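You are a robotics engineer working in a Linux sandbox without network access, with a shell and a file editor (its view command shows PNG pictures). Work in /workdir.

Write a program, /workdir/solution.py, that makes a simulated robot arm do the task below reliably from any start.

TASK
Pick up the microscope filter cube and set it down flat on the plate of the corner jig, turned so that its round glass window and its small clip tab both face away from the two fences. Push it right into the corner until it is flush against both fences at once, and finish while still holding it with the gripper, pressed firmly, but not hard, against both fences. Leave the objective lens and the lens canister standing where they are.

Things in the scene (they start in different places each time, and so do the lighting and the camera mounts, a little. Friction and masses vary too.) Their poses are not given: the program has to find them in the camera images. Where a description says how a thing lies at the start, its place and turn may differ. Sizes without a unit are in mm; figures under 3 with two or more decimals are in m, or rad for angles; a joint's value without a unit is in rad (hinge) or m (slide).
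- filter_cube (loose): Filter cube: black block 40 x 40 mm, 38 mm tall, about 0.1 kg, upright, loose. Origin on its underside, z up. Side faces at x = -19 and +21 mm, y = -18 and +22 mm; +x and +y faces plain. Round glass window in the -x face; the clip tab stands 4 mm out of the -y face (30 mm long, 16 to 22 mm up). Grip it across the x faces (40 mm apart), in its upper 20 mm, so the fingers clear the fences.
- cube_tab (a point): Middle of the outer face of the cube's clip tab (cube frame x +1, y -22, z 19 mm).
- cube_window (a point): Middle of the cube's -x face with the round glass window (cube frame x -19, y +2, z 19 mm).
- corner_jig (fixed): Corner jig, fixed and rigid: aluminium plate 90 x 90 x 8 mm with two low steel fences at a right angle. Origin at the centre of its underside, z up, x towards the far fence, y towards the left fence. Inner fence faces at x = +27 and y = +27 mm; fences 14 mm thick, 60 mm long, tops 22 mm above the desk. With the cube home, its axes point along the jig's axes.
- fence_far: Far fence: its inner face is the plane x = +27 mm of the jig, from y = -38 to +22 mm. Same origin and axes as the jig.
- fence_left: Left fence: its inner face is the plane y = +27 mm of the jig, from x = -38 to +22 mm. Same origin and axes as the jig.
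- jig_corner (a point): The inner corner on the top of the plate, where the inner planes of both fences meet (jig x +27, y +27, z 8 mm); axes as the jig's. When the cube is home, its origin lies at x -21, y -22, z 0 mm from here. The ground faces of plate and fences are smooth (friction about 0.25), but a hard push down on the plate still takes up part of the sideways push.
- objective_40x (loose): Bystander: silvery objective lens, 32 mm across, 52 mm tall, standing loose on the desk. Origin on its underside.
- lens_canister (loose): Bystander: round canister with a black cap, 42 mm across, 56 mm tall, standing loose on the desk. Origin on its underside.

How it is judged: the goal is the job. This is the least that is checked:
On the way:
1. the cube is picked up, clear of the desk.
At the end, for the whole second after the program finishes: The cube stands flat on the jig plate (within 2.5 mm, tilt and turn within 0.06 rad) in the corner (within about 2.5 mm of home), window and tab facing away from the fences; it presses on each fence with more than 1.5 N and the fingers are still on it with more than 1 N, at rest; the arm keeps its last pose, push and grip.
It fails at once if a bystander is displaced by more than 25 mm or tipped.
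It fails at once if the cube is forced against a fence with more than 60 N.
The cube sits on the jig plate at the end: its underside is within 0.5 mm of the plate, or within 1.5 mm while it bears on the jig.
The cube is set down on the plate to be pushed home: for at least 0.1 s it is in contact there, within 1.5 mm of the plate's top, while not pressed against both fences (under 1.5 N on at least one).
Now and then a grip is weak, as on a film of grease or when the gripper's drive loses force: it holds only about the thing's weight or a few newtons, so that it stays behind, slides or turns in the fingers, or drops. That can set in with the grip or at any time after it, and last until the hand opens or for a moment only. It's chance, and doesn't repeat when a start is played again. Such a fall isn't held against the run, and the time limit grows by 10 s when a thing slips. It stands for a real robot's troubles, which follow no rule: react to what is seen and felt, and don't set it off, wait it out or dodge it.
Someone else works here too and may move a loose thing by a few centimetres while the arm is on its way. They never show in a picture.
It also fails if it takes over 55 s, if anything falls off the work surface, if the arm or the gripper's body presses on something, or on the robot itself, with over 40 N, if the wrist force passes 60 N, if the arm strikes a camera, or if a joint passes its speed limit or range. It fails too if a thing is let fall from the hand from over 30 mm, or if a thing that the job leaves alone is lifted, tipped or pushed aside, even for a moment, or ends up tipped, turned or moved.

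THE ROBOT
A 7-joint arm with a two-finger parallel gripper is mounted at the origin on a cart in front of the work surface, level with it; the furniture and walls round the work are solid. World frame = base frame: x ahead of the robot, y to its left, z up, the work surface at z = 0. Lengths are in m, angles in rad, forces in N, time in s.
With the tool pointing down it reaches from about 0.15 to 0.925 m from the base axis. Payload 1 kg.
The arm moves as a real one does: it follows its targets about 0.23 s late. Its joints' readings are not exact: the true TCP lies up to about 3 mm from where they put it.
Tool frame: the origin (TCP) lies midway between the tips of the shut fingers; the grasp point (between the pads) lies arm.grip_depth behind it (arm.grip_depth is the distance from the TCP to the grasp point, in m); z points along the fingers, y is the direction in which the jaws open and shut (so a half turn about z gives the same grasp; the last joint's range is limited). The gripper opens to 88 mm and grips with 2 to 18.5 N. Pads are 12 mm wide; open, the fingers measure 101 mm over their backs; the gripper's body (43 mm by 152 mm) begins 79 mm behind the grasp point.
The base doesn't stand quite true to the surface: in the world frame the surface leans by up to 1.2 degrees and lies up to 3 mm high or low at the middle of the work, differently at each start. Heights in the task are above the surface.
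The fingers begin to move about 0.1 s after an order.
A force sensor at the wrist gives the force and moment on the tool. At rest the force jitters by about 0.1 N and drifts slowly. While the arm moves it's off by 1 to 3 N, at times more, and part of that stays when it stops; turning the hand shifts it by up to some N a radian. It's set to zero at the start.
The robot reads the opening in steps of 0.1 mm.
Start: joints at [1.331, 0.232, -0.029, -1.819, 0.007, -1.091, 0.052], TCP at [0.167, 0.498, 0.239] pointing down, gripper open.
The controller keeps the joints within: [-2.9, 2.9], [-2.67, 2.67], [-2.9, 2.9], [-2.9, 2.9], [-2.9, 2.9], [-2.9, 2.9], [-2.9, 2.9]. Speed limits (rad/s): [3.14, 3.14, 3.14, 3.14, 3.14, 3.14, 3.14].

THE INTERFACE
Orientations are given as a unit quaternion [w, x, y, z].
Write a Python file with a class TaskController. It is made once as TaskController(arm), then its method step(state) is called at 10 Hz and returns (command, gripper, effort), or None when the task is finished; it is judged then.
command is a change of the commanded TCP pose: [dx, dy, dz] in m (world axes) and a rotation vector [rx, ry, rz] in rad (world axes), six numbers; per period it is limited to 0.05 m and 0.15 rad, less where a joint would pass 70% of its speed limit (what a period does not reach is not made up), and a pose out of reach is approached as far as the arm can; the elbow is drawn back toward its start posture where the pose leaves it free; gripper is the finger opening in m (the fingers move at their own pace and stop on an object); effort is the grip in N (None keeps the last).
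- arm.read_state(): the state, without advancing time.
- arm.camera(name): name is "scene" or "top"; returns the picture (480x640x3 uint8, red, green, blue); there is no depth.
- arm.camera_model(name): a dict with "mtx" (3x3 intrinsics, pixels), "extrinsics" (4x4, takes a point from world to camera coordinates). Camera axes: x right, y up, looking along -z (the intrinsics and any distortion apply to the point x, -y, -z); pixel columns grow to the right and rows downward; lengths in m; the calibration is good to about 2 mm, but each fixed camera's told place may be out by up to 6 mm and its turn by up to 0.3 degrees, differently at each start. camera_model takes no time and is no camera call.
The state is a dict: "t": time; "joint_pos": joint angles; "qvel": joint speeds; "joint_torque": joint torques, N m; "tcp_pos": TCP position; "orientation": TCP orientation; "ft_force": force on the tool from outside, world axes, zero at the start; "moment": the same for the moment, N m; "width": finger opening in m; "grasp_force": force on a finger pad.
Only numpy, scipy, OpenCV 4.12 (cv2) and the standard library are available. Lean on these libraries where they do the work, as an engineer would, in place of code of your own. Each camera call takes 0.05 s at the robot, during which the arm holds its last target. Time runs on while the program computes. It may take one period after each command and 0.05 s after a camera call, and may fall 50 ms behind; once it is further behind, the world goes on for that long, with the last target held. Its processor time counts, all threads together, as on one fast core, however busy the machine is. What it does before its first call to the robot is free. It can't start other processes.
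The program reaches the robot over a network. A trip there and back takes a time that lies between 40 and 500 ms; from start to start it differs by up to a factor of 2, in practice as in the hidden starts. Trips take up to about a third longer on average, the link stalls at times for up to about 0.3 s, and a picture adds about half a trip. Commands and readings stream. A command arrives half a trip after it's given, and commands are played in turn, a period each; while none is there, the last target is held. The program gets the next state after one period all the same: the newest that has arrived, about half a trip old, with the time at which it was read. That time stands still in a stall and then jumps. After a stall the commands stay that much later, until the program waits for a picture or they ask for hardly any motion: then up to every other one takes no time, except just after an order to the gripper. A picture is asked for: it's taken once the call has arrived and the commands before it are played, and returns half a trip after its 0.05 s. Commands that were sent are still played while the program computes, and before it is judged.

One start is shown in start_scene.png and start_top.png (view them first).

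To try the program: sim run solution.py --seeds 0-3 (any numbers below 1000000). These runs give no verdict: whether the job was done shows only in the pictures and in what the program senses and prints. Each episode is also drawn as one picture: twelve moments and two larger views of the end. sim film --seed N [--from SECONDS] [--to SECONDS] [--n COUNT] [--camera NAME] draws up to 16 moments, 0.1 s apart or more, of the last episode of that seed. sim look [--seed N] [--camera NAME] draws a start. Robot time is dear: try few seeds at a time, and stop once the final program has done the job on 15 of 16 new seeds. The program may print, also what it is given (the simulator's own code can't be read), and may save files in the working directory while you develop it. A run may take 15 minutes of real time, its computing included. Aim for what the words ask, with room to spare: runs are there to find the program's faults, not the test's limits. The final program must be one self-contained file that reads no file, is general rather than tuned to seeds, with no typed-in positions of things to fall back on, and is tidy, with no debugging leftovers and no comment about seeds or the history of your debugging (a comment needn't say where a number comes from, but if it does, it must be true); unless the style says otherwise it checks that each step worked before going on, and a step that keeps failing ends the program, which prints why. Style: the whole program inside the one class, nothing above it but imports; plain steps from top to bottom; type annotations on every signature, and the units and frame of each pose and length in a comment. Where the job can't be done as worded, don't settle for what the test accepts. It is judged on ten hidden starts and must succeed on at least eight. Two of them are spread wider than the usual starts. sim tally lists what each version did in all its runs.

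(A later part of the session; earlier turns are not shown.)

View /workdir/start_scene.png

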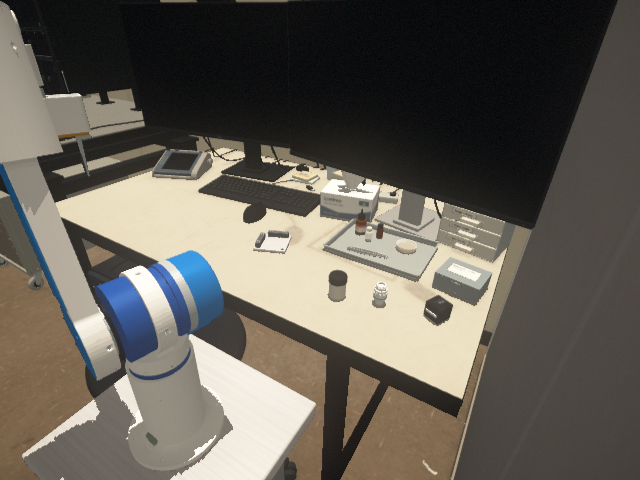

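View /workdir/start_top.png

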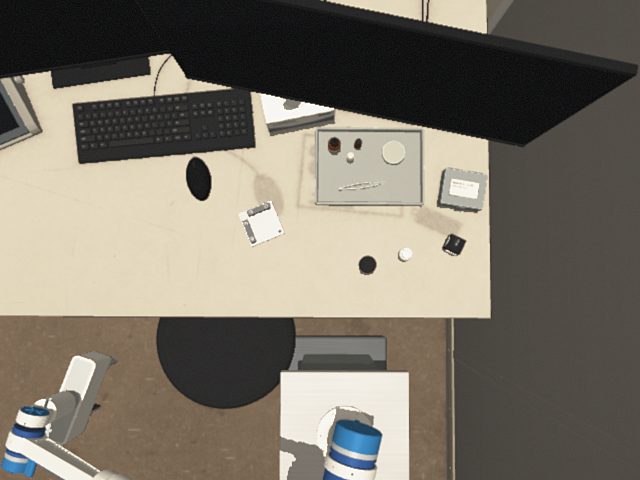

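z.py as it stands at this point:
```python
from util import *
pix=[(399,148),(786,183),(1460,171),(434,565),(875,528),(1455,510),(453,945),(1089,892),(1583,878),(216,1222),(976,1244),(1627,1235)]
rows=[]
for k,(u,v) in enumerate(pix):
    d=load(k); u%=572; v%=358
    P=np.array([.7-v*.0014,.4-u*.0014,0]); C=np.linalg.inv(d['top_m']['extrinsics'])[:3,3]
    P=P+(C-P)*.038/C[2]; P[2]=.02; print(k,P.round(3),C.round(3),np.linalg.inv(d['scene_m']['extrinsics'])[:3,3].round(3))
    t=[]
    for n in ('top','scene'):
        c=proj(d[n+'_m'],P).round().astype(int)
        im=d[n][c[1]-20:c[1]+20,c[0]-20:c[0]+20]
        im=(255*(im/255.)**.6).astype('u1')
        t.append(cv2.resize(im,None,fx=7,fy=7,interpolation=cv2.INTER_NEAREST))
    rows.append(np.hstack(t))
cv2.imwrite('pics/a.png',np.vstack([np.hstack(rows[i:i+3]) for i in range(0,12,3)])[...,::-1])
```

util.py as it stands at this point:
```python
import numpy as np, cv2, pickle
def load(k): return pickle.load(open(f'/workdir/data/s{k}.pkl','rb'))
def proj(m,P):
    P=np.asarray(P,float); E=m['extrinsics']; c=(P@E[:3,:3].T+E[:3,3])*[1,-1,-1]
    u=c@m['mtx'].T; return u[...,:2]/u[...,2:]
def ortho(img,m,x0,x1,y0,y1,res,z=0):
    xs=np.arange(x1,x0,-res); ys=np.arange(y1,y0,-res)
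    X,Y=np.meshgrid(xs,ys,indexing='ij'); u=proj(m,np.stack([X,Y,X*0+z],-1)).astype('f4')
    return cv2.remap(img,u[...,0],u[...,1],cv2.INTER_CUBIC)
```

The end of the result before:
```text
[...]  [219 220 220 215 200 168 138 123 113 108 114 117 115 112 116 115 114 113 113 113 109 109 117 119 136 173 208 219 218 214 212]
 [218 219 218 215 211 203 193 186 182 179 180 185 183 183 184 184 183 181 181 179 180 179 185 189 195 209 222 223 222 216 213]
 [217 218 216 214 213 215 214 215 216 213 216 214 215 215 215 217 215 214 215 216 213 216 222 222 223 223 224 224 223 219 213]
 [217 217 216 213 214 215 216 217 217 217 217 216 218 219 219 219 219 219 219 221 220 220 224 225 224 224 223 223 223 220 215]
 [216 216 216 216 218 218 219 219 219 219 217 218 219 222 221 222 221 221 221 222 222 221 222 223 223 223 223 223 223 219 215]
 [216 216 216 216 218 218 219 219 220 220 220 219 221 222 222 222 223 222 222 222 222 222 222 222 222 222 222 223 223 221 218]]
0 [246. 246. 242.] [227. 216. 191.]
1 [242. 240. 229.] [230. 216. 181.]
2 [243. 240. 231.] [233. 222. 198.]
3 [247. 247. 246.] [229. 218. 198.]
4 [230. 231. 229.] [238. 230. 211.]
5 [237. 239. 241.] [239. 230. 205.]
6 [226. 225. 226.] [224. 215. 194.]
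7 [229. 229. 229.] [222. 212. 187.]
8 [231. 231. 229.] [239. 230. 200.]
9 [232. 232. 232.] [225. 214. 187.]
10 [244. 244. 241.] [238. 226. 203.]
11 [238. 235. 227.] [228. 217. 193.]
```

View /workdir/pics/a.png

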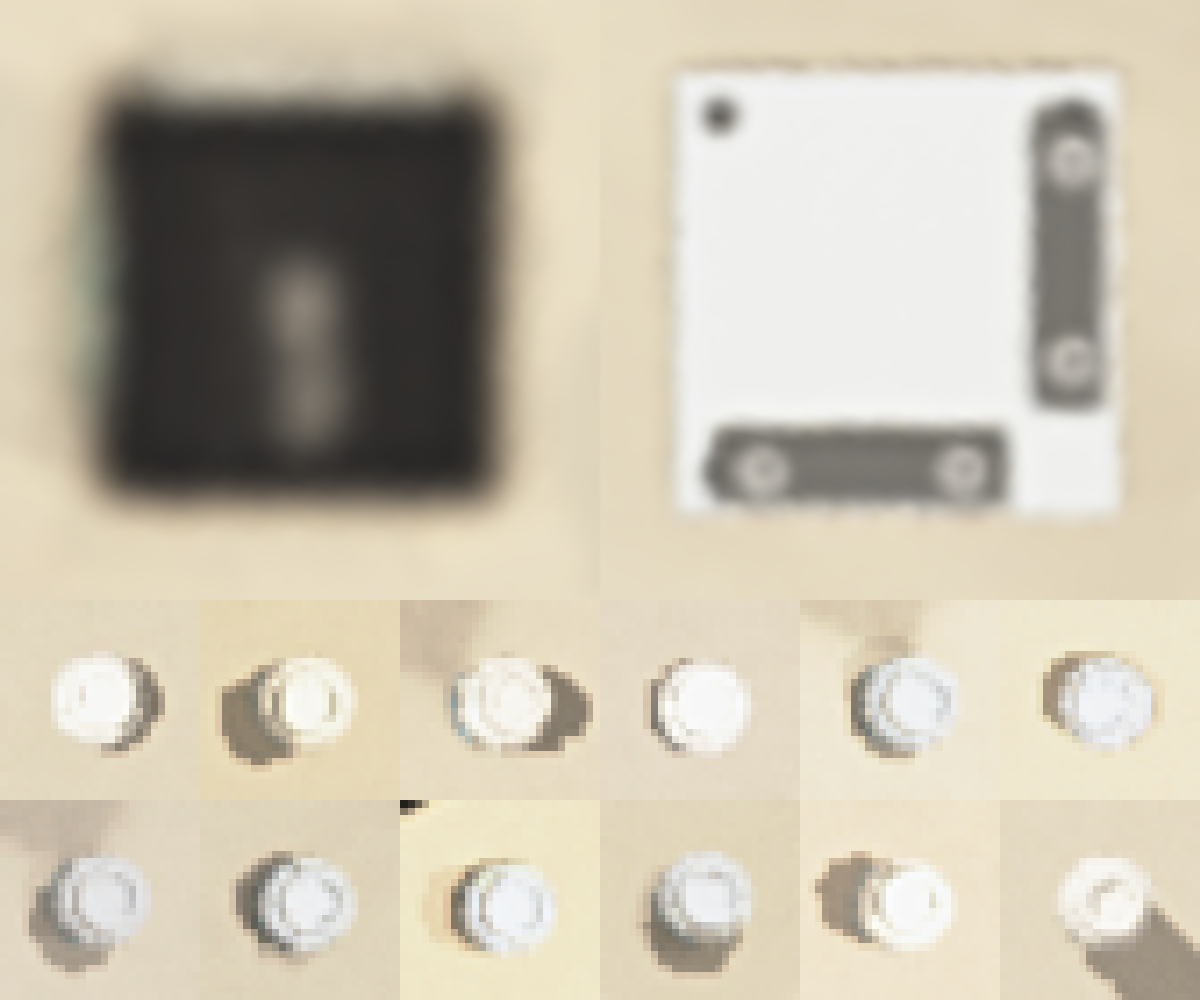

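```bash
cd /workdir; cat > solution.py <<'E'
from collections.abc import Callable, Generator, Iterator
from typing import Any

import cv2
import numpy as np
from scipy.optimize import least_squares
from scipy.spatial.transform import Rotation


class TaskController:
    """Picks up the filter cube, stands it on the jig and presses it into the corner.

    Units are m, rad, N and s, and the frame is the world's, unless a comment says otherwise.
    A pose is [x, y, z, yaw] of the middle of a thing's underside, or of the TCP; the hand
    always points down. The steps are generators that yield one command per period.
    """

    Command = tuple[np.ndarray, float, float]  # TCP change (m, rad; world), opening (m), grip (N)
    Steps = Generator[Command, None, Any]
    Faces = list[tuple[str, np.ndarray]]  # colour name and corners (m, the thing's frame)

    class StepFailed(Exception):
        """A step did not have the effect it should have."""

    PERIOD = 0.1  # s
    ATTEMPTS = 5

    # The things, in m.
    CUBE_WIDTH = 0.040
    CUBE_HEIGHT = 0.038
    PLATE_HALF = 0.045
    PLATE_TOP = 0.008  # above the desk
    HOME = 0.007  # x and y of the cube's middle in the corner, jig frame

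    # The part of the desk that is searched and the size of a cell in its plan view, m, world.
    SEARCH_X = (0.26, 0.78)
    SEARCH_Y = (-0.46, 0.52)
    CELL = 0.002

    # The motion, in m.
    TRAVEL_Z = 0.100  # TCP height, world, at which the held cube clears the bystanders
    HEIGHT_DOUBT = 0.012  # how far the desk may lie from z = 0, world, as the arm reads it
    GRIP_HEIGHT = 0.020  # fingertips above the cube's underside
    STAND_OFF = 0.015  # gap between the cube and each fence when it is set down
    FINGER_THICKNESS = 0.0065

    # The forces, in N.
    FIRM_GRIP = 18.5
    SOFT_GRIP = 6.0  # lets the cube swivel flat between the pads
    SEAT_FORCE = np.array([0.0, 0.0, 5.0])  # on the tool, jig axes
    HOME_FORCE = np.array([-7.0, -7.0, 5.0])  # on the tool, jig axes
    # How the arm gives way at the TCP, m/N; axes: away from the base, sideways, up.
    COMPLIANCE = np.array([[0.75, 0.0, 0.28], [0.0, 0.80, 0.0], [0.28, 0.0, 0.28]]) * 1e-3

    def __init__(self, arm: Any) -> None:
        cv2.setNumThreads(1)
        self.arm = arm
        self.cameras = {name: arm.camera_model(name) for name in ("top", "scene")}
        self.cube_faces = self._box("cube", (-20, -20, 0), (20, 20, 38))
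        self.jig_faces = self._jig_faces()

        self.state = arm.read_state()
        self.attitude = Rotation.from_quat(self.state["orientation"], scalar_first=True)  # commanded
        self.target = np.append(self.state["tcp_pos"], self.attitude.as_euler("xyz")[2])  # TCP pose
        self.opening = 0.0  # m, commanded
        self.grip = self.FIRM_GRIP  # N, commanded
        self.carrying = False
        self.force_zero = np.zeros(3)  # N, world
        # The last joint's angle is about this plus the TCP's bearing minus the hand's yaw, rad.
        self.wrist_zero = self.state["joint_pos"][6] - self._bearing(self.target) + self.target[3]
        self.job = self._job()

    def step(self, state: dict[str, Any]) -> Command | None:
        self.state = state
        try:
            return next(self.job, None)
        except self.StepFailed as reason:
            print(f"Giving up: {reason}.")
            return None

    # ------------------------------------------------------------------ the job

    def _job(self) -> Iterator[Command]:
        top, scene = self.arm.camera("top"), self.arm.camera("scene")
        jig, shifts = self._find_jig(top, scene)

        for _ in range(self.ATTEMPTS):
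            try:
                cube = self._find_cube(top, jig, shifts["top"])
                bystanders = self._find_bystanders(top, cube, jig, shifts["top"])
                pick_yaw, place_yaw = self._choose_hand_yaws(cube, jig)

                yield from self._go_above(cube, pick_yaw)
                self._check_not_moved(cube - shifts["scene"], scene)
                yield from self._grasp(self._choose_opening(cube, bystanders))
                yield from self._carry(jig, place_yaw, bystanders)
                yield from self._set_down(jig)
                yield from self._push_home(jig)
                print("The cube is held in the corner, pressed against both fences.")
                return
            except self.StepFailed as reason:
                print(f"At {self.state['t']:.1f} s: {reason}.")
            yield from self._let_go_and_step_aside()
            top, scene = self.arm.camera("top"), self.arm.camera("scene")
        raise self.StepFailed(f"{self.ATTEMPTS} attempts failed")

    def _go_above(self, cube: np.ndarray, yaw: float) -> Steps:
        """Brings the shut fingers to just above the cube (a pose), with the hand at yaw (rad)."""
        self.opening = 0.0
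        yield from self._move([*cube[:2], self.TRAVEL_Z, yaw])
        yield from self._move([*cube[:2], cube[2] + self.CUBE_HEIGHT + self.HEIGHT_DOUBT, yaw])
        yield from self._settle()

    def _grasp(self, opening: float) -> Steps:
        """Feels for the cube's top, then opens to opening (m) and grips it at a known height."""
        x, y, z, yaw = self.target
        top_z = yield from self._feel_down(z - 2 * self.HEIGHT_DOUBT)  # m, world
        if top_z is None:
            raise self.StepFailed("the fingers did not find the cube's top")
        yield from self._move([x, y, top_z + 0.004, yaw])
        yield from self._wait_for(lambda: self.state["tcp_pos"][2] > top_z + 0.001, "the hand did not rise")
        yield from self._open(opening)

        if (yield from self._feel_down(top_z - self.CUBE_HEIGHT + self.GRIP_HEIGHT)) is not None:
            raise self.StepFailed("a finger landed on something")
        self.opening = 0.0
        yield from self._wait_for(self._grip_is_good, "the fingers did not grip the cube")
        yield from self._hold(2)
        self.carrying = True

    def _carry(self, jig: np.ndarray, yaw: float, bystanders: np.ndarray) -> Steps:
        """Lifts the cube and takes it above the jig (a pose), with the hand at yaw (rad)."""
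        spot = self._to_world(jig, np.array([1.0, 1.0, 0.0]) * (self.HOME - self.STAND_OFF))  # m, world
        yield from self._move([*self.target[:2], self.TRAVEL_Z, self.target[3]])
        yield from self._move([*spot[:2], self.TRAVEL_Z, yaw], self._choose_detour(spot, bystanders))
        # High enough even if the cube has slid down to the fingertips.
        yield from self._move([*spot[:2], self.PLATE_TOP + self.CUBE_HEIGHT + 0.008, yaw])
        yield from self._settle()

    def _set_down(self, jig: np.ndarray) -> Steps:
        """Lowers the cube onto the plate of the jig (a pose) and seats it flat."""
        expected_z = self.PLATE_TOP + self.GRIP_HEIGHT  # m, world, of the TCP
        contact_z = yield from self._feel_down(expected_z - self.HEIGHT_DOUBT)
        if contact_z is None:
            raise self.StepFailed("the cube did not meet the plate")
        if contact_z > expected_z + self.HEIGHT_DOUBT:
            raise self.StepFailed("the cube met the plate too soon, it has slid in the fingers")

        self.grip = self.SOFT_GRIP
        yield from self._press(jig, self.SEAT_FORCE, contact_z, steady_periods=4)
        self.grip = self.FIRM_GRIP
        yield from self._wait_for(self._grip_is_good, "the grip is weak")

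    def _push_home(self, jig: np.ndarray) -> Steps:
        """Slides the cube along the plate of the jig (a pose) until it presses on both fences."""
        seated_z = self.state["tcp_pos"][2]  # m, world
        for _ in range(80):
            self._check_seated(jig, seated_z)
            force = self._force_in(jig)  # N, jig axes
            advance = np.where(force[:2] > -4.0, 0.0007, 0.0)  # m, jig axes
            if not advance.any():
                break
            rise = 3e-5 * (force[2] - 4.0)  # m, keeps a light load on the plate
            yield self._command(self.target + [*self._turn(jig[3]) @ [*advance, rise], 0.0])
        else:
            raise self.StepFailed("the cube did not reach both fences")

        yield from self._press(jig, self.HOME_FORCE, seated_z, steady_periods=8)
        if self._to_local(jig, self.state["tcp_pos"])[:2].min() < self.HOME - self.STAND_OFF + 0.002:
            raise self.StepFailed("the cube stuck short of the corner")
        if not self._grip_is_good():
            raise self.StepFailed("the grip is weak")

    def _let_go_and_step_aside(self) -> Steps:
        """Frees the cube, which is standing or lost, and clears the cameras' view."""
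        self.carrying = False
        self.grip = self.FIRM_GRIP
        if self.state["width"] > self.CUBE_WIDTH / 2 and self.opening == 0.0:
            yield from self._move([*self.state["tcp_pos"], self.target[3]])
            yield from self._hold(3)
            yield from self._open(self.state["width"] + 0.012)
        yield from self._move([*self.target[:2], self.TRAVEL_Z, self.target[3]])
        self.opening = 0.0
        swing = 0.3  # rad about the base, away from the scene camera
        bearing = self._bearing(self.target) + swing
        yield from self._move([0.27 * np.cos(bearing), 0.27 * np.sin(bearing), 0.12, self.target[3] + swing])
        yield from self._hold(3)

    # ------------------------------------------------------------------ planning

    def _choose_hand_yaws(self, cube: np.ndarray, jig: np.ndarray) -> tuple[float, float]:
        """Hand yaws (rad) at the cube and at the jig (poses) that put the jaws along their x axes."""
        options = []
        for side in (np.pi / 2, -np.pi / 2):
            yaws, wrists = [], []
            for pose in (cube, jig):
                neutral = self.wrist_zero + self._bearing(pose)  # rad, yaw with the last joint at zero
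                wrists.append(self._wrap(neutral - pose[3] - side))
                yaws.append(neutral - wrists[-1])
            near_limit = max(np.abs(wrists).max() - 2.5, 0.0)
            turning = abs(yaws[0] - self.target[3]) + abs(yaws[1] - yaws[0])
            options.append((100 * near_limit + turning, *yaws))
        return min(options)[1:]

    def _choose_opening(self, cube: np.ndarray, bystanders: np.ndarray) -> float:
        """Opening (m) that shares the room between the cube (a pose) and a bystander close by."""
        margin = 0.013  # m, between each pad and the cube
        for x, y, radius in bystanders:
            along, across, _ = np.abs(self._to_local(cube, np.array([x, y, 0.0])))  # m, cube frame
            if across < radius + 0.018:
                room = along - radius - self.CUBE_WIDTH / 2 - self.FINGER_THICKNESS
                margin = min(margin, max(0.45 * room, 0.006))
        return self.CUBE_WIDTH + 2 * margin

    def _choose_detour(self, spot: np.ndarray, bystanders: np.ndarray) -> np.ndarray:
        """Bulge (m, world) of the way to spot (m, world) so that a dropped cube misses the bystanders."""
        share = np.linspace(0.1, 0.9, 17)[:, None]
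        line = self.target[:2] + share * (spot[:2] - self.target[:2])

        def cost(bulge: float) -> float:
            way = line + np.sin(np.pi * share) * [bulge, 0.0]  # m, world
            gaps = np.linalg.norm(way[:, None] - bystanders[:, :2], axis=2) - bystanders[:, 2]
            return np.maximum(0.04 - gaps, 0.0).sum() + 0.1 * abs(bulge)

        # The way stays well back from the near edge of the searched desk.
        bulges = [b for b in np.linspace(-0.12, 0.04, 9) if line[:, 0].mean() + b > self.SEARCH_X[0] + 0.11]
        return np.array([min([0.0, *bulges], key=cost), 0.0, 0.0, 0.0])

    # ------------------------------------------------------------------ moving and feeling

    def _command(self, pose: np.ndarray) -> Command:
        """The command that takes the TCP's target to pose."""
        if self.carrying and self.state["width"] < self.CUBE_WIDTH / 2:
            raise self.StepFailed("the cube slipped out of the fingers")
        attitude = Rotation.from_euler("xz", [np.pi, pose[3]])
        change = np.append(pose[:3] - self.target[:3], (attitude * self.attitude.inv()).as_rotvec())
        self.target, self.attitude = pose, attitude
        return change, self.opening, self.grip

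    def _hold(self, periods: int) -> Steps:
        for _ in range(periods):
            yield self._command(self.target)

    def _wait_for(self, condition: Callable[[], bool], complaint: str) -> Steps:
        for _ in range(20):
            if condition():
                return
            yield self._command(self.target)
        raise self.StepFailed(complaint)

    def _open(self, opening: float) -> Steps:
        """Opens the fingers to opening (m)."""
        self.opening = opening
        yield from self._wait_for(lambda: self.state["width"] > opening - 0.002, "the fingers did not open")

    def _move(self, pose: list[float], bulge: np.ndarray | float = 0.0) -> Steps:
        """Moves the TCP's target smoothly to pose, off the straight line by bulge (m, world) halfway."""
        start, way = self.target, np.array(pose) - self.target
        length = np.linalg.norm(way[:3]) + np.linalg.norm(bulge)  # m
        wrist_turn = way[3] - (self._bearing(start + way) - self._bearing(start))  # rad
        duration = max(length / 0.28, 2.6 * np.sqrt(length), abs(way[3]) / 0.9, abs(wrist_turn) / 1.2)  # s
        for phase in np.linspace(0.0, np.pi, int(duration / self.PERIOD) + 2)[1:]:
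            share = (1 - np.cos(phase)) / 2
            yield self._command(start + share * way + np.sin(np.pi * share) * bulge)

    def _settle(self) -> Steps:
        """Waits until the hand is at its target, and makes up once for motion the arm left out."""
        goal = self.target
        for _ in range(2):
            for _ in range(18):
                attitude = Rotation.from_quat(self.state["orientation"], scalar_first=True)
                if (np.linalg.norm(self.state["tcp_pos"] - goal[:3]) < 0.0015
                        and (attitude * self.attitude.inv()).magnitude() < 0.008):
                    return
                yield self._command(goal)
            yaw = goal[3] + self._wrap(attitude.as_euler("xyz")[2] - goal[3])
            self.target, self.attitude = np.append(self.state["tcp_pos"], yaw), attitude
            yield from self._move(list(goal))
        raise self.StepFailed("the arm did not reach its target")

    def _feel_down(self, lowest_z: float) -> Steps:
        """Lowers the TCP at most to lowest_z (m, world); returns its z at a contact, or None."""
        readings = []
        for _ in range(4):
            yield self._command(self.target)
            readings.append(self.state["ft_force"])
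        self.force_zero = np.median(readings, axis=0)

        for _ in range(100):
            z = self.state["tcp_pos"][2]
            if self.state["ft_force"][2] - self.force_zero[2] > 2.5:
                yield self._command(np.array([*self.target[:2], z - 0.001, self.target[3]]))
                return z
            if z < lowest_z + 0.001:
                return None
            # The target never leads the hand by much, which bounds the force whatever the delay.
            next_z = max(self.target[2] - 0.0011, z - 0.0035, lowest_z)
            yield self._command(np.array([*self.target[:2], next_z, self.target[3]]))
        raise self.StepFailed("the hand did not come down")

    def _press(self, jig: np.ndarray, wanted: np.ndarray, seated_z: float, steady_periods: int) -> Steps:
        """Leans on the cube until it rests under wanted (N, jig axes); seated_z (m, world) is the TCP's."""
        outward = self._turn(self._bearing(self.target))
        compliance = outward @ self.COMPLIANCE @ outward.T @ self._turn(jig[3])  # jig N to world m
        steady = []  # TCP positions (m, world) since the force was last off
        for _ in range(70):
            self._check_seated(jig, seated_z)
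            error = self._force_in(jig) - wanted  # N, jig axes
            steady = steady + [self.state["tcp_pos"]] if np.abs(error).max() < 1.5 else []
            if len(steady) >= steady_periods and np.linalg.norm(steady[-1] - steady[-steady_periods]) < 0.0004:
                return
            is_fresh = self.state["t"] > self.last_time
            self.last_time = self.state["t"]
            yield self._command(self.target + [*(0.13 * is_fresh * compliance @ error), 0.0])
        raise self.StepFailed("the force on the cube did not settle")

    def _check_seated(self, jig: np.ndarray, seated_z: float) -> None:
        """Checks that the TCP stays at seated_z (m, world) and inside the corner of the jig (a pose)."""
        if abs(self.state["tcp_pos"][2] - seated_z) > 0.002:
            raise self.StepFailed("the cube slid or turned in the fingers")
        if self._to_local(jig, self.state["tcp_pos"])[:2].max() > self.HOME + 0.014:
            raise self.StepFailed("the fingers went past the corner")

    def _grip_is_good(self) -> bool:
        return abs(self.state["width"] - self.CUBE_WIDTH) < 0.002 and self.state["grasp_force"] > 0.6 * self.grip

    def _force_in(self, pose: np.ndarray) -> np.ndarray:
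        """Contact force on the tool (N) in the axes of pose."""
        return (self.state["ft_force"] - self.force_zero) @ self._turn(pose[3])

    # ------------------------------------------------------------------ seeing

    def _find_jig(self, top: np.ndarray, scene: np.ndarray) -> tuple[np.ndarray, dict[str, np.ndarray]]:
        """The jig's pose, and for each camera the shift that corrects a pose seen by it."""
        def shade(x: np.ndarray, y: np.ndarray) -> np.ndarray:  # mm, jig frame
            fences = (abs(x - 34) < 7) & (abs(y + 8) < 30) | (abs(y - 34) < 7) & (abs(x + 8) < 30)
            return 0.15 * (np.maximum(abs(x), abs(y)) < 45) - fences

        matches = self._match(top[..., 0], 0.020, shade, 0.048, np.radians(np.arange(0, 360, 8)))
        from_top, quality = self._fit(top, "top", self.jig_faces, matches[0][1])
        if matches[0][0] < 0.55 or quality < 0.5:
            raise self.StepFailed("the jig is not to be seen")

        rough, _ = self._fit(scene, "scene", self.jig_faces, from_top, border=7)
        from_scene, quality = self._fit(scene, "scene", self.jig_faces, rough)
        gap = from_scene - from_top
        if quality < 0.6 or np.linalg.norm(gap[:2]) > 0.025 or abs(gap[3]) > 0.05:
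            return from_top, {"top": np.zeros(4), "scene": np.zeros(4)}

        # The cameras count alike, except along the slanted line of sight, where the desk's height misleads.
        sight = from_top[:2] - np.linalg.inv(self.cameras["scene"]["extrinsics"])[:2, 3]
        shift = gap / 2
        shift[:2] -= 0.28 * sight * (gap[:2] @ sight) / (sight @ sight)
        return from_top + shift, {"top": shift, "scene": shift - gap}

    def _find_cube(self, top: np.ndarray, jig: np.ndarray, shift: np.ndarray) -> np.ndarray:
        """The cube's pose: a dark square whose pale label lies towards its +y side."""
        def shade(x: np.ndarray, y: np.ndarray) -> np.ndarray:  # mm, cube frame
            return np.maximum(abs(x), abs(y)) > 20

        x, y = np.meshgrid(*[np.arange(-0.015, 0.0155, 0.001)] * 2)  # m, cube frame
        lid = np.stack([x, y, np.full_like(x, self.CUBE_HEIGHT)], axis=-1)
        label = cv2.GaussianBlur(((abs(x) < 0.0035) & (y > -0.0045)).astype(float), (0, 0), 1.5)

        dark = self._without_shadows(top)
        found = []
        for score, guess in self._match(dark, self.CUBE_HEIGHT, shade, 0.028, np.radians(np.arange(0, 90, 10))):
            if score < 0.6:
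                break
            on_plate = np.abs(self._to_local(jig, (guess + shift)[:3])[:2]).max() < self.PLATE_HALF + 0.02
            guess[2] = self.PLATE_TOP if on_plate else 0.0
            pose, _ = self._fit(dark[..., None], "top", self.cube_faces, guess)
            for quarter_turns in range(4):
                turned = pose + [0.0, 0.0, 0.0, quarter_turns * np.pi / 2]
                seen = self._sample(top[..., 1], "top", self._to_world(turned, lid))
                found.append((np.corrcoef(seen.ravel(), label.ravel())[0, 1], turned))
        likeness, pose = max(found, key=lambda entry: entry[0], default=(0.0, None))
        if likeness < 0.6:
            raise self.StepFailed("no upright cube is to be seen")
        return pose + shift

    def _find_bystanders(self, top: np.ndarray, cube: np.ndarray, jig: np.ndarray, shift: np.ndarray) -> np.ndarray:
        """Rows of x, y and radius (m, world) of the round things near the cube and the jig (poses)."""
        darkness = -self._without_shadows(top)
        whiteness = 1.5 * top[..., 2] - top[..., 0]
        found = []
        for image, radius, z in ((darkness, 0.021, 0.054), (whiteness, 0.016, 0.035)):
            def shade(x: np.ndarray, y: np.ndarray) -> np.ndarray:  # mm from the middle
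                return np.hypot(x, y) < 1000 * radius

            for score, pose in self._match(image, z, shade, radius + 0.008, np.zeros(1)):
                place = (pose + shift)[:2]
                if score > 0.7 and np.linalg.norm(place - cube[:2]) > 0.03 and np.linalg.norm(place - jig[:2]) > 0.06:
                    found.append([*place, radius])
        return np.reshape(found, (-1, 3))

    def _check_not_moved(self, cube: np.ndarray, before: np.ndarray) -> None:
        """Checks that the scene picture is still dark where the cube (its pose there) was before."""
        now = self.arm.camera("scene")
        outline = self._outline("scene", self.cube_faces, cube, border=3)
        fingers = self._outline("scene", self._box("", (-8, -8, 40), (8, 8, 120)), cube, border=2)
        black, bright = np.percentile(before[outline, 0], [15, 90])
        was_dark = outline & ~fingers & (before[..., 0] < black + 0.15 * (bright - black))
        if np.mean(now[was_dark, 0] > black + 0.3 * (bright - black)) > 0.1:
            raise self.StepFailed("the cube has been moved")

    def _without_shadows(self, top: np.ndarray) -> np.ndarray:
        """The top picture's red channel, cut off at about the brightness of a shadow on the desk."""
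        return np.minimum(top[..., 0], 0.58 * np.percentile(top[..., 0], 80))

    def _match(self, image: np.ndarray, z: float, shade: Callable[[np.ndarray, np.ndarray], np.ndarray],
               reach: float, yaws: np.ndarray) -> list[tuple[float, np.ndarray]]:
        """The three best scores and poses of a pattern of half-width reach (m) at height z (m), top view."""
        x, y = np.meshgrid(np.arange(*self.SEARCH_X, self.CELL), np.arange(*self.SEARCH_Y, self.CELL), indexing="ij")
        plan = self._sample(image, "top", np.stack([x, y, np.full_like(x, z)], axis=-1))
        plan += np.indices(plan.shape).sum(axis=0) % 2  # flat areas would make the score undefined
        half = round(reach / self.CELL)
        u, v = (np.indices((2 * half + 1,) * 2) - half) * self.CELL * 1000  # mm, world axes
        scores = []
        for cos, sin in zip(np.cos(yaws), np.sin(yaws)):
            pattern = cv2.GaussianBlur(shade(cos * u + sin * v, cos * v - sin * u).astype(np.float32), (3, 3), 0.7)
            scores.append(cv2.matchTemplate(plan, pattern, cv2.TM_CCOEFF_NORMED))

        best, matches = np.max(scores, axis=0), []
        for _ in range(3):
            _, score, _, (col, row) = cv2.minMaxLoc(best)
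            yaw = yaws[np.argmax([layer[row, col] for layer in scores])]
            matches.append((score, np.array([x[row + half, 0], y[0, col + half], 0.0, yaw])))
            cv2.circle(best, (col, row), half, -1.0, cv2.FILLED)
        return matches

    def _fit(self, image: np.ndarray, camera: str, faces: Faces, guess: np.ndarray,
             border: int = 3) -> tuple[np.ndarray, float]:
        """The pose near guess at which the faces best explain the image, and the share explained."""
        rows, cols = np.nonzero(self._outline(camera, faces, guess, border))
        seen = image[rows, cols].astype(float)
        pixels = np.stack([cols, rows]).astype(float)

        def pose_of(steps: np.ndarray) -> np.ndarray:
            return guess + [0.001 * steps[0], 0.001 * steps[1], 0.0, 0.03 * steps[2]]

        def residuals(steps: np.ndarray) -> np.ndarray:
            cover = self._draw(camera, faces, pose_of(steps), pixels)
            colours = np.linalg.solve(cover @ cover.T + 1e-3 * np.eye(len(cover)), cover @ seen)
            return (cover.T @ colours - seen).ravel()

        result = least_squares(residuals, np.zeros(3), loss="soft_l1", f_scale=12.0, max_nfev=15, ftol=1e-3)
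        return pose_of(result.x), 1.0 - np.mean(result.fun ** 2) / seen.var(axis=0).mean()

    def _draw(self, camera: str, faces: Faces, pose: np.ndarray, pixels: np.ndarray) -> np.ndarray:
        """How much of each pixel shows the desk and each colour of the faces, painted in their order."""
        names = ["desk", *dict.fromkeys(name for name, _ in faces)]
        cover = np.zeros((len(names), pixels.shape[1]))
        cover[0] = 1.0
        for name, corners in faces:
            points = self._project(camera, self._to_world(pose, corners))
            if cv2.contourArea(points.astype(np.float32), oriented=True) >= 0:
                continue  # faces away from the camera
            inward = (np.roll(points, -1, axis=0) - points)[:, ::-1] * [1, -1]
            inward /= np.linalg.norm(inward, axis=1, keepdims=True)
            inside = np.clip(0.5 + (inward @ pixels - np.sum(inward * points, axis=1)[:, None]) / 1.2, 0.0, 1.0)
            between = inside + np.roll(inside, len(points) // 2, axis=0) - 1.0  # opposite edges
            share = np.maximum(between.min(axis=0), 0.0)
            cover *= 1.0 - share
            cover[names.index(name)] += share
        return cover

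    def _outline(self, camera: str, faces: Faces, pose: np.ndarray, border: int) -> np.ndarray:
        """Mask of the pixels that the faces cover at pose, widened by border (pixels)."""
        points = self._project(camera, self._to_world(pose, np.vstack([corners for _, corners in faces])))
        mask = np.zeros((480, 640), np.uint8)
        cv2.fillConvexPoly(mask, cv2.convexHull(points.round().astype(np.int32)), 1)
        return cv2.dilate(mask, cv2.getStructuringElement(cv2.MORPH_ELLIPSE, (2 * border + 1,) * 2)) > 0

    def _sample(self, image: np.ndarray, camera: str, points: np.ndarray) -> np.ndarray:
        """The image's values at a grid of points (m, world)."""
        pixels = self._project(camera, points).astype(np.float32)
        return cv2.remap(image.astype(np.float32), pixels, None, cv2.INTER_LINEAR)

    def _project(self, camera: str, points: np.ndarray) -> np.ndarray:
        """Pixel column and row of points (m, world)."""
        extrinsics, mtx = self.cameras[camera]["extrinsics"], self.cameras[camera]["mtx"]
        rays = ((points @ extrinsics[:3, :3].T + extrinsics[:3, 3]) * [1, -1, -1]) @ mtx.T
        return rays[..., :2] / rays[..., 2:]

    # ------------------------------------------------------------------ geometry

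    def _jig_faces(self) -> Faces:
        """The jig's plate, fences, screw heads and mounting hole; the figures are mm, jig frame."""
        faces = self._box("plate", (-45, -45, 0), (45, 45, 8))
        faces += self._box("fence", (27, -38, 8), (41, 22, 22)) + self._box("fence", (-38, 27, 8), (22, 41, 22))
        angles = np.linspace(0.0, 2 * np.pi, 10, endpoint=False)
        ring = np.column_stack([np.cos(angles), np.sin(angles), np.zeros(10)])
        faces.append(("hole", (3.5 * ring + [-36, -36, 8]) / 1000))
        for x, y in ((34, -27), (34, 11), (-27, 34), (11, 34)):
            faces.append(("screw", (4.5 * ring + [x, y, 22]) / 1000))
        return faces

    @staticmethod
    def _box(name: str, low: tuple[int, int, int], high: tuple[int, int, int]) -> Faces:
        """The sides and the top of the box between two corners (mm, the thing's frame)."""
        (x0, y0, z0), (x1, y1, z1) = np.array([low, high]) / 1000
        ring = [(x0, y0), (x1, y0), (x1, y1), (x0, y1)]
        sides = [(f"{name} side {i}", np.array([(*a, z0), (*b, z0), (*b, z1), (*a, z1)]))
                 for i, (a, b) in enumerate(zip(ring, ring[1:] + ring[:1]))]
        return [*sides, (name, np.array([(*corner, z1) for corner in ring]))]

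    def _to_world(self, pose: np.ndarray, points: np.ndarray) -> np.ndarray:
        """Points (m) from the frame of pose to the world."""
        return points @ self._turn(pose[3]).T + pose[:3]

    def _to_local(self, pose: np.ndarray, points: np.ndarray) -> np.ndarray:
        """Points (m) from the world to the frame of pose."""
        return (points - pose[:3]) @ self._turn(pose[3])

    @staticmethod
    def _turn(yaw: float) -> np.ndarray:
        """Matrix of a turn by yaw (rad) about z."""
        return Rotation.from_rotvec([0.0, 0.0, yaw]).as_matrix()

    @staticmethod
    def _bearing(pose: np.ndarray) -> float:
        """Direction (rad, world) in which pose lies from the base."""
        return np.arctan2(pose[1], pose[0])

    @staticmethod
    def _wrap(angle: float) -> float:
        """The same angle (rad) between -pi and pi."""
        return (angle + np.pi) % (2 * np.pi) - np.pi
E
python3 - <<'E'
s=open('/workdir/solution.py').read()
s=s.replace("""            is_fresh = self.state["t"] > self.last_time
            self.last_time = self.state["t"]
            yield self._command(self.target + [*(0.13 * is_fresh * compliance @ error), 0.0])
""","""            yield self._command(self.target + [*(0.13 * compliance @ error), 0.0])
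""")
s=s.replace("""        self.state = state
        try:
""","""        if state["t"] == self.state["t"] and self.feeling:  # the link has stalled: no news to act on
            return np.zeros(6), self.opening, self.grip
        self.state = state
        try:
""")
s=s.replace("""        self.carrying = False
        self.force_zero""","""        self.carrying = False
        self.feeling = False  # whether the motion is steered by force
        self.force_zero""")
s=s.replace("""        self.grip = self.SOFT_GRIP
""","""        self.feeling = True
        self.grip = self.SOFT_GRIP
""")
s=s.replace("""        self.carrying = False
        self.grip = self.FIRM""","""        self.carrying = self.feeling = False
        self.grip = self.FIRM""")
open('/workdir/solution.py','w').write(s)
E
cat > off.py <<'E'
import sys,time,glob; from util import *; import solution
np.set_printoptions(suppress=True,precision=3,linewidth=200)
class Arm:
    def __init__(s,d): s.d=d
    def camera_model(s,n): return s.d[n+'_m']
    def camera(s,n): return s.d[n]
    def read_state(s): return dict(t=0,orientation=np.array([0,.8118,.5839,0]),tcp_pos=np.array([.167,.498,.238]),joint_pos=np.r_[np.zeros(6),.052])
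if __name__=='__main__':
  for k in range(12):
    d=load(k); c=solution.TaskController(Arm(d)); t=time.process_time()
    cc=np.corrcoef; L=[]
    def spy(a,b): r=cc(a,b); L.append(r[0,1]); return r
    np.corrcoef=spy
    j,sh=c._find_jig(d['top'],d['scene']); t1=time.process_time(); cu=c._find_cube(d['top'],j,sh['top']); b=c._find_bystanders(d['top'],cu,j,sh['top']); np.corrcoef=cc
    print(k,j-sh['top'],(sh['top']-sh['scene'])*[1e3,1e3,0,57.3],cu-sh['top'],np.sort(L)[::-1][:3],len(L),'%.2f %.2f'%(t1-t,time.process_time()-t1),'\n   ',b.tolist() and b.ravel(),round(c._choose_opening(cu,b),3),np.array(c._choose_hand_yaws(cu,j)))
E
OMP_NUM_THREADS=1 python3 off.py
```

```text
0 [0.568 0.188 0.    5.842] [ 4.975  3.831  0.    -0.054] [ 0.492 -0.153  0.     3.436] [0.938 0.324 0.321] 12 1.01 0.13 
    [ 0.465 -0.265  0.021  0.479  0.027  0.016] 0.066 [ 1.864 -2.013]
1 [0.551 0.253 0.    0.405] [ 3.925 -8.505  0.    -0.841] [0.444 0.099 0.    2.99 ] [0.945 0.419 0.388] 12 0.55 0.11 
    [ 0.431 -0.138  0.021  0.427 -0.214  0.016] 0.066 [ 1.412 -1.173]
2 [0.443 0.287 0.    5.917] [-5.743  5.052  0.    -0.232] [ 0.46  -0.04   0.     1.226] [0.897 0.432 0.386] 12 0.67 0.11 
    [ 0.461  0.037  0.021  0.709  0.029  0.021  0.475 -0.281  0.016] 0.061 [-0.347 -1.939]
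3 [0.399 0.252 0.    0.074] [-5.399  1.567  0.     0.81 ] [ 0.41  -0.2    0.     0.898] [0.672 0.417 0.387] 12 0.51 0.18 
    [ 0.458  0.005  0.021  0.482 -0.131  0.016] 0.066 [-0.666 -1.489]
4 [0.64  0.166 0.    5.9  ] [3.556 2.329 0.    0.536] [ 0.461 -0.021  0.     5.749] [0.759 0.408 0.391] 12 0.62 0.14 
    [ 0.471 -0.121  0.021  0.459 -0.269  0.016] 0.066 [1.041 1.192]
5 [0.508 0.153 0.    6.084] [2.766 1.932 0.    0.123] [ 0.485 -0.034  0.     4.046] [0.826 0.327 0.295] 12 0.50 0.10 
    [ 0.479 -0.254  0.021  0.399  0.01   0.016] 0.066 [-0.666  1.373]
6 [0.566 0.195 0.    6.167] [ 8.198 10.68   0.     0.004] [ 0.38  -0.226  0.     5.755] [0.624 0.48  0.371] 12 0.66 0.16 
    [ 0.493 -0.029  0.021  0.711  0.031  0.021  0.473 -0.277  0.016] 0.066 [1.043 1.455]
7 [0.438 0.278 0.    6.038] [ 0.084  3.166  0.    -0.647] [ 0.452 -0.316  0.     3.622] [0.701 0.212 0.151] 12 0.55 0.11 
    [ 0.424 -0.025  0.021  0.71   0.031  0.021  0.464 -0.181  0.016] 0.066 [-1.096  1.32 ]
8 [0.444 0.14  0.    0.259] [ 6.287  3.07   0.    -0.031] [ 0.471 -0.208  0.     3.674] [0.83  0.278 0.275] 12 0.51 0.13 
    [ 0.518 -0.054  0.021  0.412 -0.236  0.016] 0.062 [ 2.103 -1.312]
9 [0.506 0.21  0.    0.245] [-8.369  2.91   0.    -0.009] [0.49  0.098 0.    4.587] [0.934 0.34  0.314] 12 0.49 0.15 
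    [ 0.413 -0.206  0.021  0.709  0.036  0.021  0.471 -0.162  0.016] 0.066 [-0.126  1.816]
10 [0.454 0.119 0.    5.962] [10.239  6.274  0.    -0.388] [ 0.462 -0.162  0.     5.386] [0.631 0.395 0.352] 12 0.47 0.15 
    [ 0.472 -0.045  0.021  0.434 -0.273  0.016] 0.066 [0.67  1.246]
11 [0.483 0.135 0.    5.859] [-4.836 -5.746  0.     0.287] [ 0.472 -0.269  0.     4.802] [0.717 0.367 0.334] 12 0.51 0.11 
    [ 0.449 -0.17   0.021  0.699  0.028  0.021  0.465 -0.038  0.016] 0.066 [0.092 1.149]
```

```bash
cd /workdir; python3 - <<'E'
s=open('/workdir/solution.py').read()
s=s.replace("""self.cube_faces = self._box("cube", (-20, -20, 0), (20, 20, 38))""","self.cube_faces = self._cube_faces()")
s=s.replace("""            pose, _ = self._fit(dark[..., None], "top", self.cube_faces, guess)
            for quarter_turns in range(4):
                turned = pose + [0.0, 0.0, 0.0, quarter_turns * np.pi / 2]
                seen = self._sample(top[..., 1], "top", self._to_world(turned, lid))
                found.append((np.corrcoef(seen.ravel(), label.ravel())[0, 1], turned))
""","""            for turn in np.arange(4) * np.pi / 2:
                pose, _ = self._fit(dark[..., None], "top", self.cube_faces, guess + [0.0, 0.0, 0.0, turn])
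                seen = self._sample(top[..., 1], "top", self._to_world(pose, lid))
                found.append((np.corrcoef(seen.ravel(), label.ravel())[0, 1], pose))
""")
s=s.replace("np.arange(-0.015, 0.0155, 0.001)","np.linspace(-0.014, 0.014, 29)")
s=s.replace("""    def _jig_faces(self)""",'''    def _cube_faces(self) -> Faces:
        """The cube's black body, tab and window; the figures are mm from the middle of its underside."""
        tab_side, *others = [("body", corners) for _, corners in self._box("", (-20, -20, 0), (20, 20, 38))]
        tab = [("tab", corners) for _, corners in self._box("", (-15, -24, 16), (15, -20, 22))]
        window = (15 * self._ring()[::-1, [2, 0, 1]] + [-20, 0, 19]) / 1000
        return [tab_side, *tab, *others, ("window", window)]

    def _jig_faces(self)''')
s=s.replace("""        angles = np.linspace(0.0, 2 * np.pi, 10, endpoint=False)
        ring = np.column_stack([np.cos(angles), np.sin(angles), np.zeros(10)])
""","").replace("3.5 * ring","3.5 * self._ring()").replace("4.5 * ring","4.5 * self._ring()")
s=s.replace("""    @staticmethod
    def _box(""",'''    @staticmethod
    def _ring() -> np.ndarray:
        """Ten points round the unit circle in the x-y plane."""
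        angles = np.linspace(0.0, 2 * np.pi, 10, endpoint=False)
        return np.column_stack([np.cos(angles), np.sin(angles), np.zeros(10)])

    @staticmethod
    def _box(''')
open('/workdir/solution.py','w').write(s)
E
OMP_NUM_THREADS=1 python3 off.py | grep -v '^ '
cat > wrap.txt <<'E'

import pickle, os, time
Base=TaskController
class TaskController(Base):
    def __init__(s,arm):
        class A:
            def __getattr__(_,n): return getattr(arm,n)
            def camera(_,n):
                im=arm.camera(n); s.pics.append((n,arm.read_state()['t'],im)); return im
        s.pics=[]; s.log=[]; s.notes={}; s.name='/workdir/logs/%d_%d.pkl'%(time.time()*1000%1e9,os.getpid()); s.last=''; s.marks=[]
        super().__init__(A())
    def _find_jig(s,*a):
        r=super()._find_jig(*a); s.notes['jig']=r; print('jig',r[0].round(3),'gap',((r[1]['top']-r[1]['scene'])*[1e3,1e3,0,57]).round(1)); return r
    def _choose_opening(s,c,b):
        r=super()._choose_opening(c,b); print('cube',c.round(3),'open %.3f'%r,'by',b.round(3).tolist()); return r
    def save(s): pickle.dump((s.log,s.pics,s.cameras,s.notes),open(s.name,'wb'))
    def step(s,st):
        o=super().step(st); g=s.job; names=[]
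        while g is not None and hasattr(g,'gi_code'): names.append(g.gi_code.co_name); g=g.gi_yieldfrom
        tag='/'.join(names[1:]); s.log.append((tag,s.target.copy(),st,s.force_zero.copy()))
        if names[1:2]!=s.last: s.marks.append('%s %.1f'%(''.join(names[1:2]),st['t'])); s.last=names[1:2]; s.save()
        if o is None:
            s.save(); print(' '.join(s.marks))
            if 'jig' in s.notes:
                j=s.notes['jig'][0]; print('end F',s._force_in(j).round(1),'tcp-home',((s._to_local(j,st['tcp_pos'])-[.007,.007,.028])*1e3).round(1),'maxq7 %.2f'%max(abs(l[2]['joint_pos'][6]) for l in s.log),s.name)
        return o
E
cat > show.py <<'E'
import pickle,numpy as np,sys
from scipy.spatial.transform import Rotation as R
log,pics,m,notes=pickle.load(open(sys.argv[1],'rb')); a,b=map(float,sys.argv[2:4]); n=int(sys.argv[4]) if len(sys.argv)>4 else 1
j=notes['jig'][0]; T=R.from_rotvec([0,0,j[3]]).as_matrix(); f=lambda v,p=1:' '.join('%6.*f'%(p,x) for x in v)
for tag,p,s,z in log[::n]:
    if a<=s['t']<=b: print('%-22s %.2f'%(tag[:22],s['t']),f((s['tcp_pos']-j[:3])@T*1e3),'|',f((p[:3]-s['tcp_pos'])@T*1e3),'|',f((s['ft_force']-z)@T),'|',f(s['moment']@T,2),'| %.1f %.1f'%(s['width']*1e3,s['grasp_force']))
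E
mkdir -p logs; cat solution.py wrap.txt > dev.py; sim run dev.py --seeds 0,4,8
```

```text
0 [0.568 0.188 0.    5.842] [ 4.975  3.831  0.    -0.054] [ 0.492 -0.153  0.     3.46 ] [0.939 0.371 0.362] 12 0.73 0.66 
1 [0.551 0.253 0.    0.405] [ 3.925 -8.505  0.    -0.841] [0.445 0.1   0.    3.006] [0.963 0.418 0.377] 12 0.47 0.44 
2 [0.443 0.287 0.    5.917] [-5.743  5.052  0.    -0.232] [ 0.46  -0.04   0.     1.219] [0.897 0.43  0.401] 12 0.63 0.51 
3 [0.399 0.252 0.    0.074] [-5.399  1.567  0.     0.81 ] [ 0.41  -0.202  0.     0.917] [0.906 0.427 0.414] 12 0.46 0.66 
4 [0.64  0.166 0.    5.9  ] [3.556 2.329 0.    0.536] [ 0.461 -0.021  0.     5.746] [0.821 0.427 0.411] 12 0.55 0.44 
5 [0.508 0.153 0.    6.084] [2.766 1.932 0.    0.123] [ 0.485 -0.034  0.     4.038] [0.845 0.358 0.341] 12 0.41 0.38 
6 [0.566 0.195 0.    6.167] [ 8.198 10.68   0.     0.004] [ 0.379 -0.228  0.     5.786] [0.756 0.475 0.383] 12 0.59 0.38 
7 [0.438 0.278 0.    6.038] [ 0.084  3.166  0.    -0.647] [ 0.452 -0.317  0.     3.615] [0.761 0.269 0.246] 12 0.47 0.47 
8 [0.444 0.14  0.    0.259] [ 6.287  3.07   0.    -0.031] [ 0.471 -0.208  0.     3.657] [0.865 0.358 0.306] 12 0.43 0.40 
9 [0.506 0.21  0.    0.245] [-8.369  2.91   0.    -0.009] [0.49  0.098 0.    4.562] [0.945 0.344 0.309] 12 0.51 0.49 
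10 [0.454 0.119 0.    5.962] [10.239  6.274  0.    -0.388] [ 0.462 -0.163  0.     5.387] [0.745 0.403 0.357] 12 0.53 0.72 
11 [0.483 0.135 0.    5.859] [-4.836 -5.746  0.     0.287] [ 0.473 -0.27   0.     4.804] [0.857 0.396 0.393] 12 1.15 0.77 
seed 0: ran (34.27 s, 1.02 s of it while the program computed)
  peaks (forces smoothed over 0.04 s; joint_speed as a share of its limit): {'wrist_N': 14.82, 'joint_speed': 0.51}
  printed:
    jig [0.57  0.189 0.    5.841] gap [ 5.   3.8  0.  -0.1]
    cube [ 0.493 -0.153  0.     3.458] open 0.066 by [[0.465, -0.265, 0.021], [0.479, 0.027, 0.016]]
    The cube is held in the corner, pressed against both fences.
    _go_above 0.0 _grasp 5.1 _carry 13.4 _set_down 19.7 _push_home 25.1  32.8
    end F [-7.  -7.3  6. ] tcp-home [-3.2 -7.6  3.7] maxq7 2.38 /workdir/logs/219792776_1305.pkl
seed 4: ran (27.16 s, 0.87 s of it while the program computed)
  peaks (forces smoothed over 0.04 s; joint_speed as a share of its limit): {'wrist_N': 14.47, 'joint_speed': 0.33}
  printed:
    jig [0.64  0.166 0.    5.904] gap [3.6 2.3 0.  0.5]
    cube [ 0.462 -0.021  0.     5.754] open 0.066 by [[0.471, -0.121, 0.021], [0.459, -0.269, 0.016]]
    The cube is held in the corner, pressed against both fences.
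    _go_above 0.0 _grasp 4.4 _carry 11.9 _set_down 15.1 _push_home 20.0  25.8
    end F [-7.  -7.   5.8] tcp-home [ 6.8  0.4 -0.1] maxq7 1.18 /workdir/logs/219792644_1306.pkl
seed 8: ran (58.19 s, 1.3 s of it while the program computed)
  peaks (forces smoothed over 0.04 s; joint_speed as a share of its limit): {'wrist_N': 15.92, 'joint_speed': 0.57}; upsets: ['filter_cube was moved 16 mm at 3.6 s']
  printed:
    jig [0.446 0.14  0.    0.259] gap [ 6.3  3.1  0.  -0. ]
    At 5.1 s: the cube has been moved.
    cube [ 0.482 -0.194  0.     3.647] open 0.066 by [[0.518, -0.054, 0.021], [0.412, -0.236, 0.016]]
    At 28.4 s: the cube slid or turned in the fingers.
    cube [0.44  0.13  0.008 0.196] open 0.066 by [[0.518, -0.054, 0.021], [0.412, -0.236, 0.016]]
    The cube is held in the corner, pressed against both fences.
    _go_above 0.0 _let_go_and_step_aside 5.1 _go_above 7.7 _grasp 10.5 _carry 17.6 _set_down 23.3 _let_go_and_step_aside 28.4 _go_above 31.6 _grasp 34.4 _carry 42.0 _set_down 44.0 _push_home 52.2  56.8
    end F [-6.7 -6.6  4.3] tcp-home [ 0.2 -0.  -1.5] maxq7 2.59 /workdir/logs/219793360_1309.pkl
seed 0 drawn, picture: /workdir/pics/film_16_0.png
seed 4 drawn, picture: /workdir/pics/film_16_4.png
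seed 8 drawn, picture: /workdir/pics/film_16_8.png
3 run
```

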